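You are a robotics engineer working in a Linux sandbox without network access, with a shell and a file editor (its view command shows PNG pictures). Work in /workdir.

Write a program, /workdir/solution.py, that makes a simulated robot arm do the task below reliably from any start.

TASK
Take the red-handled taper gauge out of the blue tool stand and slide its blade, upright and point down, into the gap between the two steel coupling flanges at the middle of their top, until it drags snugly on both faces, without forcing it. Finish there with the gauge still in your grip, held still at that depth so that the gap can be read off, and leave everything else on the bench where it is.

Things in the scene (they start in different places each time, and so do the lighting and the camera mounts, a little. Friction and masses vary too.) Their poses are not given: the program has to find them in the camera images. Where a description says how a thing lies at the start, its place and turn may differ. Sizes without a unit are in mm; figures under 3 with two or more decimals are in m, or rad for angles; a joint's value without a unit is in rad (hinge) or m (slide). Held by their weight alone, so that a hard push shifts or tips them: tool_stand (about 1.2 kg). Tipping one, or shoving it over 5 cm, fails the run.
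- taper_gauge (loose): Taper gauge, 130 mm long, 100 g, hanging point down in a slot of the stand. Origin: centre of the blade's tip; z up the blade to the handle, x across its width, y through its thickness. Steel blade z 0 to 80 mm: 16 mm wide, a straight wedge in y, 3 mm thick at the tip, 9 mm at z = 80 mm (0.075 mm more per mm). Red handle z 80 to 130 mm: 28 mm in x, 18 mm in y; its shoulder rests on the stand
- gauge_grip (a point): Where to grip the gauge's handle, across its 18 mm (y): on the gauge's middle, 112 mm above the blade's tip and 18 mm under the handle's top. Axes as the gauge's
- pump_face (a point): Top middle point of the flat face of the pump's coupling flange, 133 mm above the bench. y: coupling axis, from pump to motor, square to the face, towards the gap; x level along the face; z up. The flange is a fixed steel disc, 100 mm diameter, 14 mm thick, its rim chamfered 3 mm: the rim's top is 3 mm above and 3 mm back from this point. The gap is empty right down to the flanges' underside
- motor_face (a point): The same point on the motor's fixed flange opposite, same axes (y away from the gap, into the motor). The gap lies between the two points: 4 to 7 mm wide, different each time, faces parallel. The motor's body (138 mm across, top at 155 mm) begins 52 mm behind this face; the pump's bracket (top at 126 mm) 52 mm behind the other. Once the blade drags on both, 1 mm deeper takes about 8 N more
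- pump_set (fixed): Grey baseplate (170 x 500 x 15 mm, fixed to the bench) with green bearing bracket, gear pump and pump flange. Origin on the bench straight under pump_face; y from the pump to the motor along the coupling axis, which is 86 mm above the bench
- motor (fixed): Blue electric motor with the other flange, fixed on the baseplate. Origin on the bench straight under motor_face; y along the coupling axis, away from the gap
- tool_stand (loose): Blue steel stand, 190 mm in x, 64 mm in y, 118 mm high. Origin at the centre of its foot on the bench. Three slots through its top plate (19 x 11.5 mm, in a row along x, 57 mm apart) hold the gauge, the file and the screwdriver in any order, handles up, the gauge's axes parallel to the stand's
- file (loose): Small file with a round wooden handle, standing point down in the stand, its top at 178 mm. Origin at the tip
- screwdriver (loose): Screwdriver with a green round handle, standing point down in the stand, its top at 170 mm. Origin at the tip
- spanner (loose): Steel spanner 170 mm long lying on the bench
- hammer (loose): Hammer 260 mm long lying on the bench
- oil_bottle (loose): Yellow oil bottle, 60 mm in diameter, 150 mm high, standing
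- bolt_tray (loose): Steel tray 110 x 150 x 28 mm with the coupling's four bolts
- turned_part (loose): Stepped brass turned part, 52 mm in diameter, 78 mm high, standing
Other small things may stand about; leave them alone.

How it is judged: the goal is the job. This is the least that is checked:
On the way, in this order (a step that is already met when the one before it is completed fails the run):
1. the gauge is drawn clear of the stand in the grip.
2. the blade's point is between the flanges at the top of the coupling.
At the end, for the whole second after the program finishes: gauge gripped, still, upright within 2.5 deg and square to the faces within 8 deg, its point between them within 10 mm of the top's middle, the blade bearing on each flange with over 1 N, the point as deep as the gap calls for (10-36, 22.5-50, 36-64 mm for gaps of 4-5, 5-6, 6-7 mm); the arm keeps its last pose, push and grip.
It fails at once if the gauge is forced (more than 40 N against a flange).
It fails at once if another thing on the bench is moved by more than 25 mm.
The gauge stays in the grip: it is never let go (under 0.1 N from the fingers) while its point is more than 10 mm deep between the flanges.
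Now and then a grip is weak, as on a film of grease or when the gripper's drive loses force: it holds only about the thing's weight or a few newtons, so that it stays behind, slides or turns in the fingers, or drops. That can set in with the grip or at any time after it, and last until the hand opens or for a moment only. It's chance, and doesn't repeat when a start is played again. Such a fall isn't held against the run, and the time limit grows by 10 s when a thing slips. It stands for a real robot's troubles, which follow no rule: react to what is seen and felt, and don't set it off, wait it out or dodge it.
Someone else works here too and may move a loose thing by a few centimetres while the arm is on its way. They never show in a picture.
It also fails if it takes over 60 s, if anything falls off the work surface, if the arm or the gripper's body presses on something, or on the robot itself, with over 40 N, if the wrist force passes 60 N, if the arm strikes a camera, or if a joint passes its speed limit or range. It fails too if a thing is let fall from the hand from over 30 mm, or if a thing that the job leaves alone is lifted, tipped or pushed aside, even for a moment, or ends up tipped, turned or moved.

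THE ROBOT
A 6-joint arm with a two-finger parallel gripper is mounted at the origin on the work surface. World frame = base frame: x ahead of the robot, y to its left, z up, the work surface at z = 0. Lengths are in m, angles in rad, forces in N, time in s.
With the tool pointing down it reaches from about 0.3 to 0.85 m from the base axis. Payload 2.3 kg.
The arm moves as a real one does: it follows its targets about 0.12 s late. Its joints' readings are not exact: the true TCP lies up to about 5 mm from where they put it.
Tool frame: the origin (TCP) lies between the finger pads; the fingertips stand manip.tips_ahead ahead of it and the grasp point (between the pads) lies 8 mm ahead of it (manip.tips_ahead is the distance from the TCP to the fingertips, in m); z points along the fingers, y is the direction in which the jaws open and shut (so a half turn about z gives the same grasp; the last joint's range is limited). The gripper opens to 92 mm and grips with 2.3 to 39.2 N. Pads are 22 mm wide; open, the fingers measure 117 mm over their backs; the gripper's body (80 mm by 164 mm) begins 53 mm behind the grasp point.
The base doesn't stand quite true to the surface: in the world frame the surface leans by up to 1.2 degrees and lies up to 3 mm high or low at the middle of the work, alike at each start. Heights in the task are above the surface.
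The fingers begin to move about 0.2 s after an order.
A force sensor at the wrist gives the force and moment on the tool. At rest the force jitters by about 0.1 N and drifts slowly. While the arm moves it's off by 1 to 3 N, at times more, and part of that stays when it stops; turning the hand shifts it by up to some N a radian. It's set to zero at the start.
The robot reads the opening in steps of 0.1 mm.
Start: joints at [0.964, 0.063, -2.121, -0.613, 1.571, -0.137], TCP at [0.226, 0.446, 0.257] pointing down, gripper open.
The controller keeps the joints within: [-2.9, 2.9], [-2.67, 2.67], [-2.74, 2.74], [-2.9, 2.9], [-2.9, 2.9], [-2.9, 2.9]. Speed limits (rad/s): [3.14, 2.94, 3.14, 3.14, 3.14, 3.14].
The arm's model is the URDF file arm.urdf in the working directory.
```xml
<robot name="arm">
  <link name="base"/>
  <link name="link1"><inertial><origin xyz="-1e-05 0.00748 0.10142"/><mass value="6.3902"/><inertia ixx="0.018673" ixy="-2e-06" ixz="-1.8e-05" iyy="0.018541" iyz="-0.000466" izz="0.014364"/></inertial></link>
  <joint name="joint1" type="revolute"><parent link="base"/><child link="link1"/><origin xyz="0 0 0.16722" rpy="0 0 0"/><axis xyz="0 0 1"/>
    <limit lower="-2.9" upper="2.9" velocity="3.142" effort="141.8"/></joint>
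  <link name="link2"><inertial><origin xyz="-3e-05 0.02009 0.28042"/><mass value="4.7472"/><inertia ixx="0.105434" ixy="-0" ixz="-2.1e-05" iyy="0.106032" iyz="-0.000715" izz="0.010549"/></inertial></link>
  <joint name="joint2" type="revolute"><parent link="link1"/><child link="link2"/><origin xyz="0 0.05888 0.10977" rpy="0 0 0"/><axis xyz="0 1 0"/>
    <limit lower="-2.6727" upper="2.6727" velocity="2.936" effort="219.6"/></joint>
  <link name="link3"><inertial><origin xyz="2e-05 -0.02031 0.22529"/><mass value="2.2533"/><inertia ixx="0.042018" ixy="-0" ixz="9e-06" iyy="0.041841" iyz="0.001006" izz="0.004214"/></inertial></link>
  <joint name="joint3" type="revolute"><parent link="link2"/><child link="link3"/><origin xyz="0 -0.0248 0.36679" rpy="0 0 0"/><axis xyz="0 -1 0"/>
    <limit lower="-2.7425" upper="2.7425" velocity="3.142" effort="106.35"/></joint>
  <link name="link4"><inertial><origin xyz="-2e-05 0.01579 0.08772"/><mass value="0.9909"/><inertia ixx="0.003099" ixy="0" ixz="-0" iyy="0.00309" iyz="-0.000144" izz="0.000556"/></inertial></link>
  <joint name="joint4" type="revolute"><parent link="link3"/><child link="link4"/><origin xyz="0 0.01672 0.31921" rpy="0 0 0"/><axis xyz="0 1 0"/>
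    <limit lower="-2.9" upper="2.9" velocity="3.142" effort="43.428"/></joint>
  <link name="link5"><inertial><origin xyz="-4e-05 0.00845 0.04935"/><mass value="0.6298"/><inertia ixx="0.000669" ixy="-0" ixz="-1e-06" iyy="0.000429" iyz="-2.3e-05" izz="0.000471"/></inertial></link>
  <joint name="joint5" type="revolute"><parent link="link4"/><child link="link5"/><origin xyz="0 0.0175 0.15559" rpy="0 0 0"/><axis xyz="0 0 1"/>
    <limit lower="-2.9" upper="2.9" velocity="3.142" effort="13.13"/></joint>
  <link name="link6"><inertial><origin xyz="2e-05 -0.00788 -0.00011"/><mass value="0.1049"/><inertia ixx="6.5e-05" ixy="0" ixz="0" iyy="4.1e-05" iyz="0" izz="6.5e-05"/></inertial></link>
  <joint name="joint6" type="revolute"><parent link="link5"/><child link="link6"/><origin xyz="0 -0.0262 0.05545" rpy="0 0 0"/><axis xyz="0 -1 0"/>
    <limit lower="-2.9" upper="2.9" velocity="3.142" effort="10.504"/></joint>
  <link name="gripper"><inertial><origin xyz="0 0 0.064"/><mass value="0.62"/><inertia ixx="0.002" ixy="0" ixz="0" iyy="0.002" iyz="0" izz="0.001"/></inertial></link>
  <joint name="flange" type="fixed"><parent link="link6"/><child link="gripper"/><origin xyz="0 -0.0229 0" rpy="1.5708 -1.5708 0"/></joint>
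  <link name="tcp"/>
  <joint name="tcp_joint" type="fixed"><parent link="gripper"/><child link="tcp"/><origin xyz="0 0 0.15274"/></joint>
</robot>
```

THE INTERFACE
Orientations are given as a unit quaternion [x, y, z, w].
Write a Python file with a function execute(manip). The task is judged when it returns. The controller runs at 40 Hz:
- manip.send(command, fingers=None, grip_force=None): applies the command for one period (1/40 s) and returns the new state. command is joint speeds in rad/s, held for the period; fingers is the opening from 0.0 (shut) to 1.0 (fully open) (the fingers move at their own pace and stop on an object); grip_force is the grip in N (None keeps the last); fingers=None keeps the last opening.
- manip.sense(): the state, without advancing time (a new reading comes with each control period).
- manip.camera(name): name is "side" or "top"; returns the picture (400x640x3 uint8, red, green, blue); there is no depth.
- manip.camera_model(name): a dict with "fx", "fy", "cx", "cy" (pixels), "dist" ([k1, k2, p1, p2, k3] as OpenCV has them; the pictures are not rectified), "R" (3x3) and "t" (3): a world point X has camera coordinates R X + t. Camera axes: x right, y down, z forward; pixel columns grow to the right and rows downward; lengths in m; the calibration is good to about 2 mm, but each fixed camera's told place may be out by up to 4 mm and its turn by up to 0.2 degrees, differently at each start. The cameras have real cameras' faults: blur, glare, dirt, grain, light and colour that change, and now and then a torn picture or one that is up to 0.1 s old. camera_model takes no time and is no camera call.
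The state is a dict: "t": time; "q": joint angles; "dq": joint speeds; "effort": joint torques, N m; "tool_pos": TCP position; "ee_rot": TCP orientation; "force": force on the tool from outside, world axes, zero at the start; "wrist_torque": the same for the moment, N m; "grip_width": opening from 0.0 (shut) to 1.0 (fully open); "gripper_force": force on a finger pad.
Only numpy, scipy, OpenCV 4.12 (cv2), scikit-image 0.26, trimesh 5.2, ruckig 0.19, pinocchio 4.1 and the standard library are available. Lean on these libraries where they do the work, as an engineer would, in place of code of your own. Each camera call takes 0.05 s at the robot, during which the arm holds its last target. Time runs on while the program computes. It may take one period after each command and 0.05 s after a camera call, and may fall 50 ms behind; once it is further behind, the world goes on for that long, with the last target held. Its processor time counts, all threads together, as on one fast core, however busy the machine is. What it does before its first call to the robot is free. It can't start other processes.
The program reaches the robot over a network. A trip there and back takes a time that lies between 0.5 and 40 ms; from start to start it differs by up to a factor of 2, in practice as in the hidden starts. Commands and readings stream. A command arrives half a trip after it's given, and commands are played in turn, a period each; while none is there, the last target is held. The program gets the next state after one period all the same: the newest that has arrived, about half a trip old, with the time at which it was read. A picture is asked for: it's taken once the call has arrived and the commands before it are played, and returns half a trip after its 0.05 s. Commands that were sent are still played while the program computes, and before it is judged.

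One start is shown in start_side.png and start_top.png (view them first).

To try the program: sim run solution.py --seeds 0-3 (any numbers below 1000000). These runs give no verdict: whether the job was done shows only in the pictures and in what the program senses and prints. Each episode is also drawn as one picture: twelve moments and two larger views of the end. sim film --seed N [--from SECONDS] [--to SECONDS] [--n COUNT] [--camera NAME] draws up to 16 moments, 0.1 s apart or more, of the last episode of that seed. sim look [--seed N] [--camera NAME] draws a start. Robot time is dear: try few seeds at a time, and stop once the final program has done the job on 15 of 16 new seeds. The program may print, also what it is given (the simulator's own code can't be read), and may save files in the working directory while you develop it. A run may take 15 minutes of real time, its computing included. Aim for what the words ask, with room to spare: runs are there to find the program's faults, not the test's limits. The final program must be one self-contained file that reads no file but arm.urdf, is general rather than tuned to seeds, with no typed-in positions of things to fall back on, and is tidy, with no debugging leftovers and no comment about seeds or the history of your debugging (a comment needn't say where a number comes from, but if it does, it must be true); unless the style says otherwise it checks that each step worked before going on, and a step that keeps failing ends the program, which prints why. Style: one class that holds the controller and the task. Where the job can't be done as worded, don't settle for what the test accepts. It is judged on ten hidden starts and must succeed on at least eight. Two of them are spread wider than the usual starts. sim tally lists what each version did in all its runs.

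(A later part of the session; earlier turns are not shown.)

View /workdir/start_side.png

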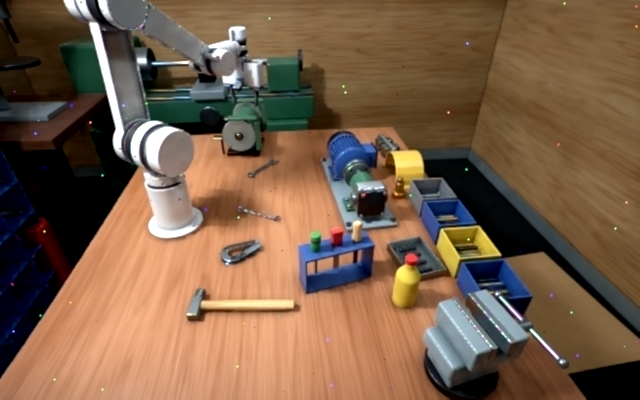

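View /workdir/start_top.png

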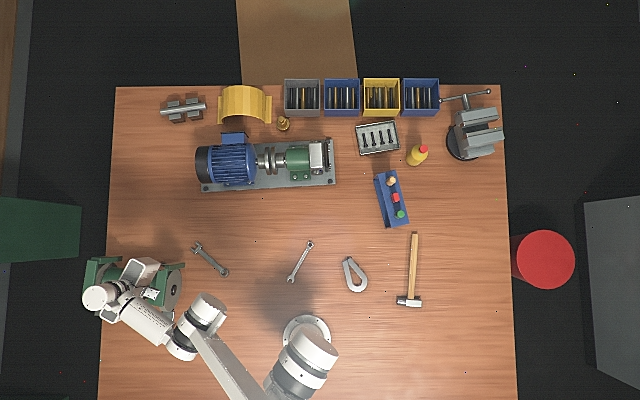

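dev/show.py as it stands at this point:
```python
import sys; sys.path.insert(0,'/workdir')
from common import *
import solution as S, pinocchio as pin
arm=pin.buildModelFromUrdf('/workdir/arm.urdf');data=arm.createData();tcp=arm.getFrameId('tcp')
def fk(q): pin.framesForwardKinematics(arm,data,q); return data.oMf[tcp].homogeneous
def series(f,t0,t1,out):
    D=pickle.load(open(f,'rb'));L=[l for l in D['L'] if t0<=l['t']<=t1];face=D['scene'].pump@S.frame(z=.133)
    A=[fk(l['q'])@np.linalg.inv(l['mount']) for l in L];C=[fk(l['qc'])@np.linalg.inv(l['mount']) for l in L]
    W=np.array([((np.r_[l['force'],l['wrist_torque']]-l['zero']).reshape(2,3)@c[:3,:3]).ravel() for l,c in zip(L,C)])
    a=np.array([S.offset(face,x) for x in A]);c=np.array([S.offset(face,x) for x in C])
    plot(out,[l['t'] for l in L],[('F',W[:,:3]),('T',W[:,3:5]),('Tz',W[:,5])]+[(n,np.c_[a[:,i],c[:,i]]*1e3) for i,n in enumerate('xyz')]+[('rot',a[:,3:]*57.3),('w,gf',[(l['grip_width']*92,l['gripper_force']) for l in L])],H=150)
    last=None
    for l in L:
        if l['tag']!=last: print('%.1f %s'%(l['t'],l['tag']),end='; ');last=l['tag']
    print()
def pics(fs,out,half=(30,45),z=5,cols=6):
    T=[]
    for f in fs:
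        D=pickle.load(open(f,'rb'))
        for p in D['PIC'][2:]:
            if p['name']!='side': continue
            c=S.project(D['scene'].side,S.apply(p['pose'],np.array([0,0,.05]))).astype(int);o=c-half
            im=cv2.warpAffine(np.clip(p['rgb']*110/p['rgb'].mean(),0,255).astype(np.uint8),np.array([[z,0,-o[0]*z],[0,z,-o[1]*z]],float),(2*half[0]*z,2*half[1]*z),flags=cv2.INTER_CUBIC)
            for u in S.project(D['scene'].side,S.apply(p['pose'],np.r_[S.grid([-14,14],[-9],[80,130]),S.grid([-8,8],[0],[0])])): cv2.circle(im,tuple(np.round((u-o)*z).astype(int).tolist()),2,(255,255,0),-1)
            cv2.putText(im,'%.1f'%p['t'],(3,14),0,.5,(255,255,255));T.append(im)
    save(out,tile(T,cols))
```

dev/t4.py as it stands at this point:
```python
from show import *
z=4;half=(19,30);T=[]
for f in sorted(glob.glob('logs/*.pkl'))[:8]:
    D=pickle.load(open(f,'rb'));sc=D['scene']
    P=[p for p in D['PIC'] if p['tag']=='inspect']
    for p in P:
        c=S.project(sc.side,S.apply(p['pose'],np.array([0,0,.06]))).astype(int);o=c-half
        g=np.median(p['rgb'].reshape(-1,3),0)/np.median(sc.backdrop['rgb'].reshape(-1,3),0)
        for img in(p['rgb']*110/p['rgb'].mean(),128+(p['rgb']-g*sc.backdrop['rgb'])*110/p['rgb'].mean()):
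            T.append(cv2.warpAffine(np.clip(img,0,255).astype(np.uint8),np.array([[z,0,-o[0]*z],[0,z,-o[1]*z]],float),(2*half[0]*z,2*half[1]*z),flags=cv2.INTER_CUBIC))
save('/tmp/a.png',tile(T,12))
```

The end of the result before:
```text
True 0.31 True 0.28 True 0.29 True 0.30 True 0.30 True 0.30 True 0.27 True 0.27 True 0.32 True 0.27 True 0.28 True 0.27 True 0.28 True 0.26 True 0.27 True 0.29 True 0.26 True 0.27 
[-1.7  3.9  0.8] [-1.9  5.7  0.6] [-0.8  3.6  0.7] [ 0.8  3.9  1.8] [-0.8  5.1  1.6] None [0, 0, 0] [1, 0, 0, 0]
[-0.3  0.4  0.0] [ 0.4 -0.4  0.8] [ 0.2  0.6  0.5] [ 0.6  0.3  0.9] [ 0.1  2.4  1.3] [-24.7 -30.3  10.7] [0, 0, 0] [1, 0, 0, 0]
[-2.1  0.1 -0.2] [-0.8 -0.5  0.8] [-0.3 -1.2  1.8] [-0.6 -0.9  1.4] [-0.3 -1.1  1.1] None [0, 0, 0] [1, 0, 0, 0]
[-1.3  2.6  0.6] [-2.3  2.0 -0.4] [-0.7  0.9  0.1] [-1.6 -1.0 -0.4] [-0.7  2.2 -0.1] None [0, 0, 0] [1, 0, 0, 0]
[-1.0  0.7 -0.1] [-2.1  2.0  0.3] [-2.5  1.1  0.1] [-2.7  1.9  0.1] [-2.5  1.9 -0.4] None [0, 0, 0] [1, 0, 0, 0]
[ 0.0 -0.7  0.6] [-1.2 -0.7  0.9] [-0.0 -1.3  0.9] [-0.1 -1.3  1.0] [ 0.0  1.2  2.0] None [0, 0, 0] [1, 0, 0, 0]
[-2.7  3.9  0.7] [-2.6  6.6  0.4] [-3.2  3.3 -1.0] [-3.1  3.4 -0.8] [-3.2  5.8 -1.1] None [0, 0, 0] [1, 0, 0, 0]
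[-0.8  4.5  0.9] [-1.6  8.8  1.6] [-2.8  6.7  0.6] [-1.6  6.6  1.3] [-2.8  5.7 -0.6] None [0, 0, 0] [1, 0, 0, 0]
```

```bash
cd /workdir; cat solution.py dev/log_part.py > dev/logged.py; sim run dev/logged.py --seeds 20-27 | grep -v "drawn\|printed"
```

```text
seed 20: ran (30.37 s, 0.24 s of it while the program computed)
  peaks (forces smoothed over 0.04 s; joint_speed as a share of its limit): {'wrist_N': 5.27, 'joint_speed': 0.52}
      11.0 seen check_grip [ 0.8 -4.2  0.4]
      13.8 seen check_grip [-2.3 -3.  -0. ]
      gap [ 2.2 -0.7  3.9] shift [-0.  0. -0.]
      27.5 seen check_upright [-2.2 -3.2 -0.5]
    The gauge drags with 6.2 N, the hand 20 mm down from the gap's top.
      end [  1.1  -0.4 -20.2   0.   -0.2   0.2] [-0.  -0.5  6.3  0.9] gf 39.0
      log /workdir/dev/logs/22103616.pkl
seed 21: ran (35.89 s, 0.24 s of it while the program computed)
  peaks (forces smoothed over 0.04 s; joint_speed as a share of its limit): {'wrist_N': 5.17, 'joint_speed': 0.47}
      11.1 seen check_grip [-1.   1.8 -0.5]
      13.8 seen check_grip [0.  3.6 0.7]
      gap [ 1.4 -1.6 -0.7] shift [ 0.6  3.  -0.1]
      33.0 seen check_upright [0.  2.7 1.2]
    The gauge drags with 6.4 N, the hand 56 mm down from the gap's top.
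      end [  0.9   1.1 -56.3   0.   -0.1   0.2] [0.4 0.1 6.4 0.6] gf 39.0
      log /workdir/dev/logs/22104206.pkl
seed 22: ran (36.53 s, 0.23 s of it while the program computed)
  peaks (forces smoothed over 0.04 s; joint_speed as a share of its limit): {'wrist_N': 5.23, 'joint_speed': 0.5}
      11.1 seen check_grip [-1.   1.4  1. ]
      14.2 seen check_grip [-2.4  4.8  1.3]
      gap [ 4.9 -4.  -0.7] shift [0. 0. 0.]
      33.6 seen check_upright [-2.4  5.9  1.2]
    The gauge drags with 6.3 N, the hand 57 mm down from the gap's top.
      end [  1.    1.1 -56.9   0.   -0.1   0.4] [0.1 0.1 6.3 1.3] gf 39.0
      log /workdir/dev/logs/22104078.pkl
seed 23: ran (33.92 s, 0.3 s of it while the program computed)
  peaks (forces smoothed over 0.04 s; joint_speed as a share of its limit): {'wrist_N': 5.31, 'joint_speed': 0.47}
      10.6 seen check_grip [0.1 0.4 0.6]
      12.9 seen check_grip [-0.4  1.8  0.7]
      gap [ 1.7 -1.1  4. ] shift [0. 0. 0.]
      31.0 seen check_upright [-0.4  3.7  0.1]
    The gauge drags with 6.1 N, the hand 51 mm down from the gap's top.
      end [  1.    1.  -51.3   0.   -0.1   0.2] [ 0.1 -0.1  6.   1. ] gf 39.0
      log /workdir/dev/logs/22104038.pkl
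seed 24: ran (32.98 s, 0.23 s of it while the program computed)
  peaks (forces smoothed over 0.04 s; joint_speed as a share of its limit): {'wrist_N': 5.16, 'joint_speed': 0.67}
      10.5 seen check_grip [-2.7  2.1 -0.1]
      13.1 seen check_grip [-2.   4.2  1.3]
      gap [ 4.5 -2.7  0.7] shift [-0. -0.  0.]
      30.1 seen check_upright [-2.1  4.4  0.9]
    The gauge drags with 6.1 N, the hand 40 mm down from the gap's top.
      end [  1.    0.2 -40.4   0.   -0.1   0. ] [0.1 0.6 6.1 0.8] gf 39.0
      log /workdir/dev/logs/22108686.pkl
seed 25: ran (30.98 s, 0.23 s of it while the program computed)
  peaks (forces smoothed over 0.04 s; joint_speed as a share of its limit): {'wrist_N': 5.05, 'joint_speed': 0.57}
      11.3 seen check_grip [-2.3  2.3 -0.1]
      13.5 seen check_grip [-1.3  3.7  0.7]
      gap [ 2.6 -1.   3. ] shift [-0.7  4.2 -0.1]
      28.1 seen check_upright [-1.3  1.3  0.5]
    The gauge drags with 6.4 N, the hand 25 mm down from the gap's top.
      end [  0.9  -0.2 -25.   -0.   -0.1   0.2] [ 0.5 -0.1  6.4  1. ] gf 38.9
      log /workdir/dev/logs/22108497.pkl
seed 26: ran (33.37 s, 0.19 s of it while the program computed)
  peaks (forces smoothed over 0.04 s; joint_speed as a share of its limit): {'wrist_N': 5.17, 'joint_speed': 0.49}
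      11.2 seen check_grip [0.5 1.8 1. ]
      13.7 seen check_grip [-0.9  5.5  1.5]
      gap [ 3.8 -1.4  2.8] shift [ 0.   4.5 -0.1]
      30.5 seen check_upright [-0.9  4.9  0.2]
    The gauge drags with 6.2 N, the hand 40 mm down from the gap's top.
      end [  1.    0.5 -39.9  -0.   -0.1   0.5] [0.2 0.3 6.2 1.2] gf 38.9
      log /workdir/dev/logs/22108644.pkl
seed 27: ran (34.16 s, 0.24 s of it while the program computed)
  peaks (forces smoothed over 0.04 s; joint_speed as a share of its limit): {'wrist_N': 5.17, 'joint_speed': 0.45}
      10.8 seen check_grip [-2.3 -4.1 -1. ]
      13.5 seen check_grip [-3.4 -3.1 -1.2]
      gap [ 1.  -0.4  5.1] shift [ 0. -0.  0.]
      31.3 seen check_upright [-3.4 -0.6 -2.4]
    The gauge drags with 6.4 N, the hand 49 mm down from the gap's top.
      end [  0.9   0.9 -49.2   0.   -0.1   0.3] [ 0.7 -0.   6.4  1.1] gf 39.0
      log /workdir/dev/logs/22108880.pkl
8 run
```

```bash
cd /workdir/dev; python - <<'E'
s=open('show.py').read()
s=s.replace("face=D['scene'].pump@S.frame(z=.133)","face=D['scene'].face").replace("A=[fk(","A=[S.frame(*l['shift'])@fk(").replace("C=[fk(","C=[S.frame(*l['shift'])@fk(")
s=s.replace("for p in D['PIC'][2:]:","for p in D['PIC'][first:]:").replace("cols=6):","cols=6,first=2):")
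open('show.py','w').write(s)
E
python -c "
from show import *
series('logs/22103616.pkl',5.5,11,'/tmp/p0.png')
T=[]
for f in ['logs/22103616.pkl','logs/22108880.pkl']:
  D=pickle.load(open(f,'rb'));sc=D['scene'];z=6;half=np.array([38,50])
  for p in D['PIC'][1:5]:
    c=S.project(sc.side,S.apply(sc.rest,np.array([0,0,.13 if p['t']<9 else .19]))).astype(int);o=c-half
    im=cv2.warpAffine(np.clip(p['rgb']*110/p['rgb'].mean(),0,255).astype(np.uint8),np.array([[z,0,-o[0]*z],[0,z,-o[1]*z]],float),(2*half[0]*z,2*half[1]*z),flags=cv2.INTER_CUBIC)
    for u in S.project(sc.side,S.apply(sc.rest if p['t']<9 else p['pose'],np.r_[S.grid([-14,14],[-9],[80,130]),S.grid([-8,8],[0],[0])])): cv2.circle(im,tuple(np.round((u-o)*z).astype(int).tolist()),2,(255,255,0),-1)
    T.append(im)
save('/tmp/a.png',tile(T,4))"
```

View /tmp/p0.png

View /tmp/a.png

```text
5.5 hold<tare<grasp<fetch; 6.0 grasp<fetch; 7.8 hold<grasp<fetch; 8.2 slide<lift<fetch; 10.1 move<fetch; 10.7 hold<check_grip<fetch;
```

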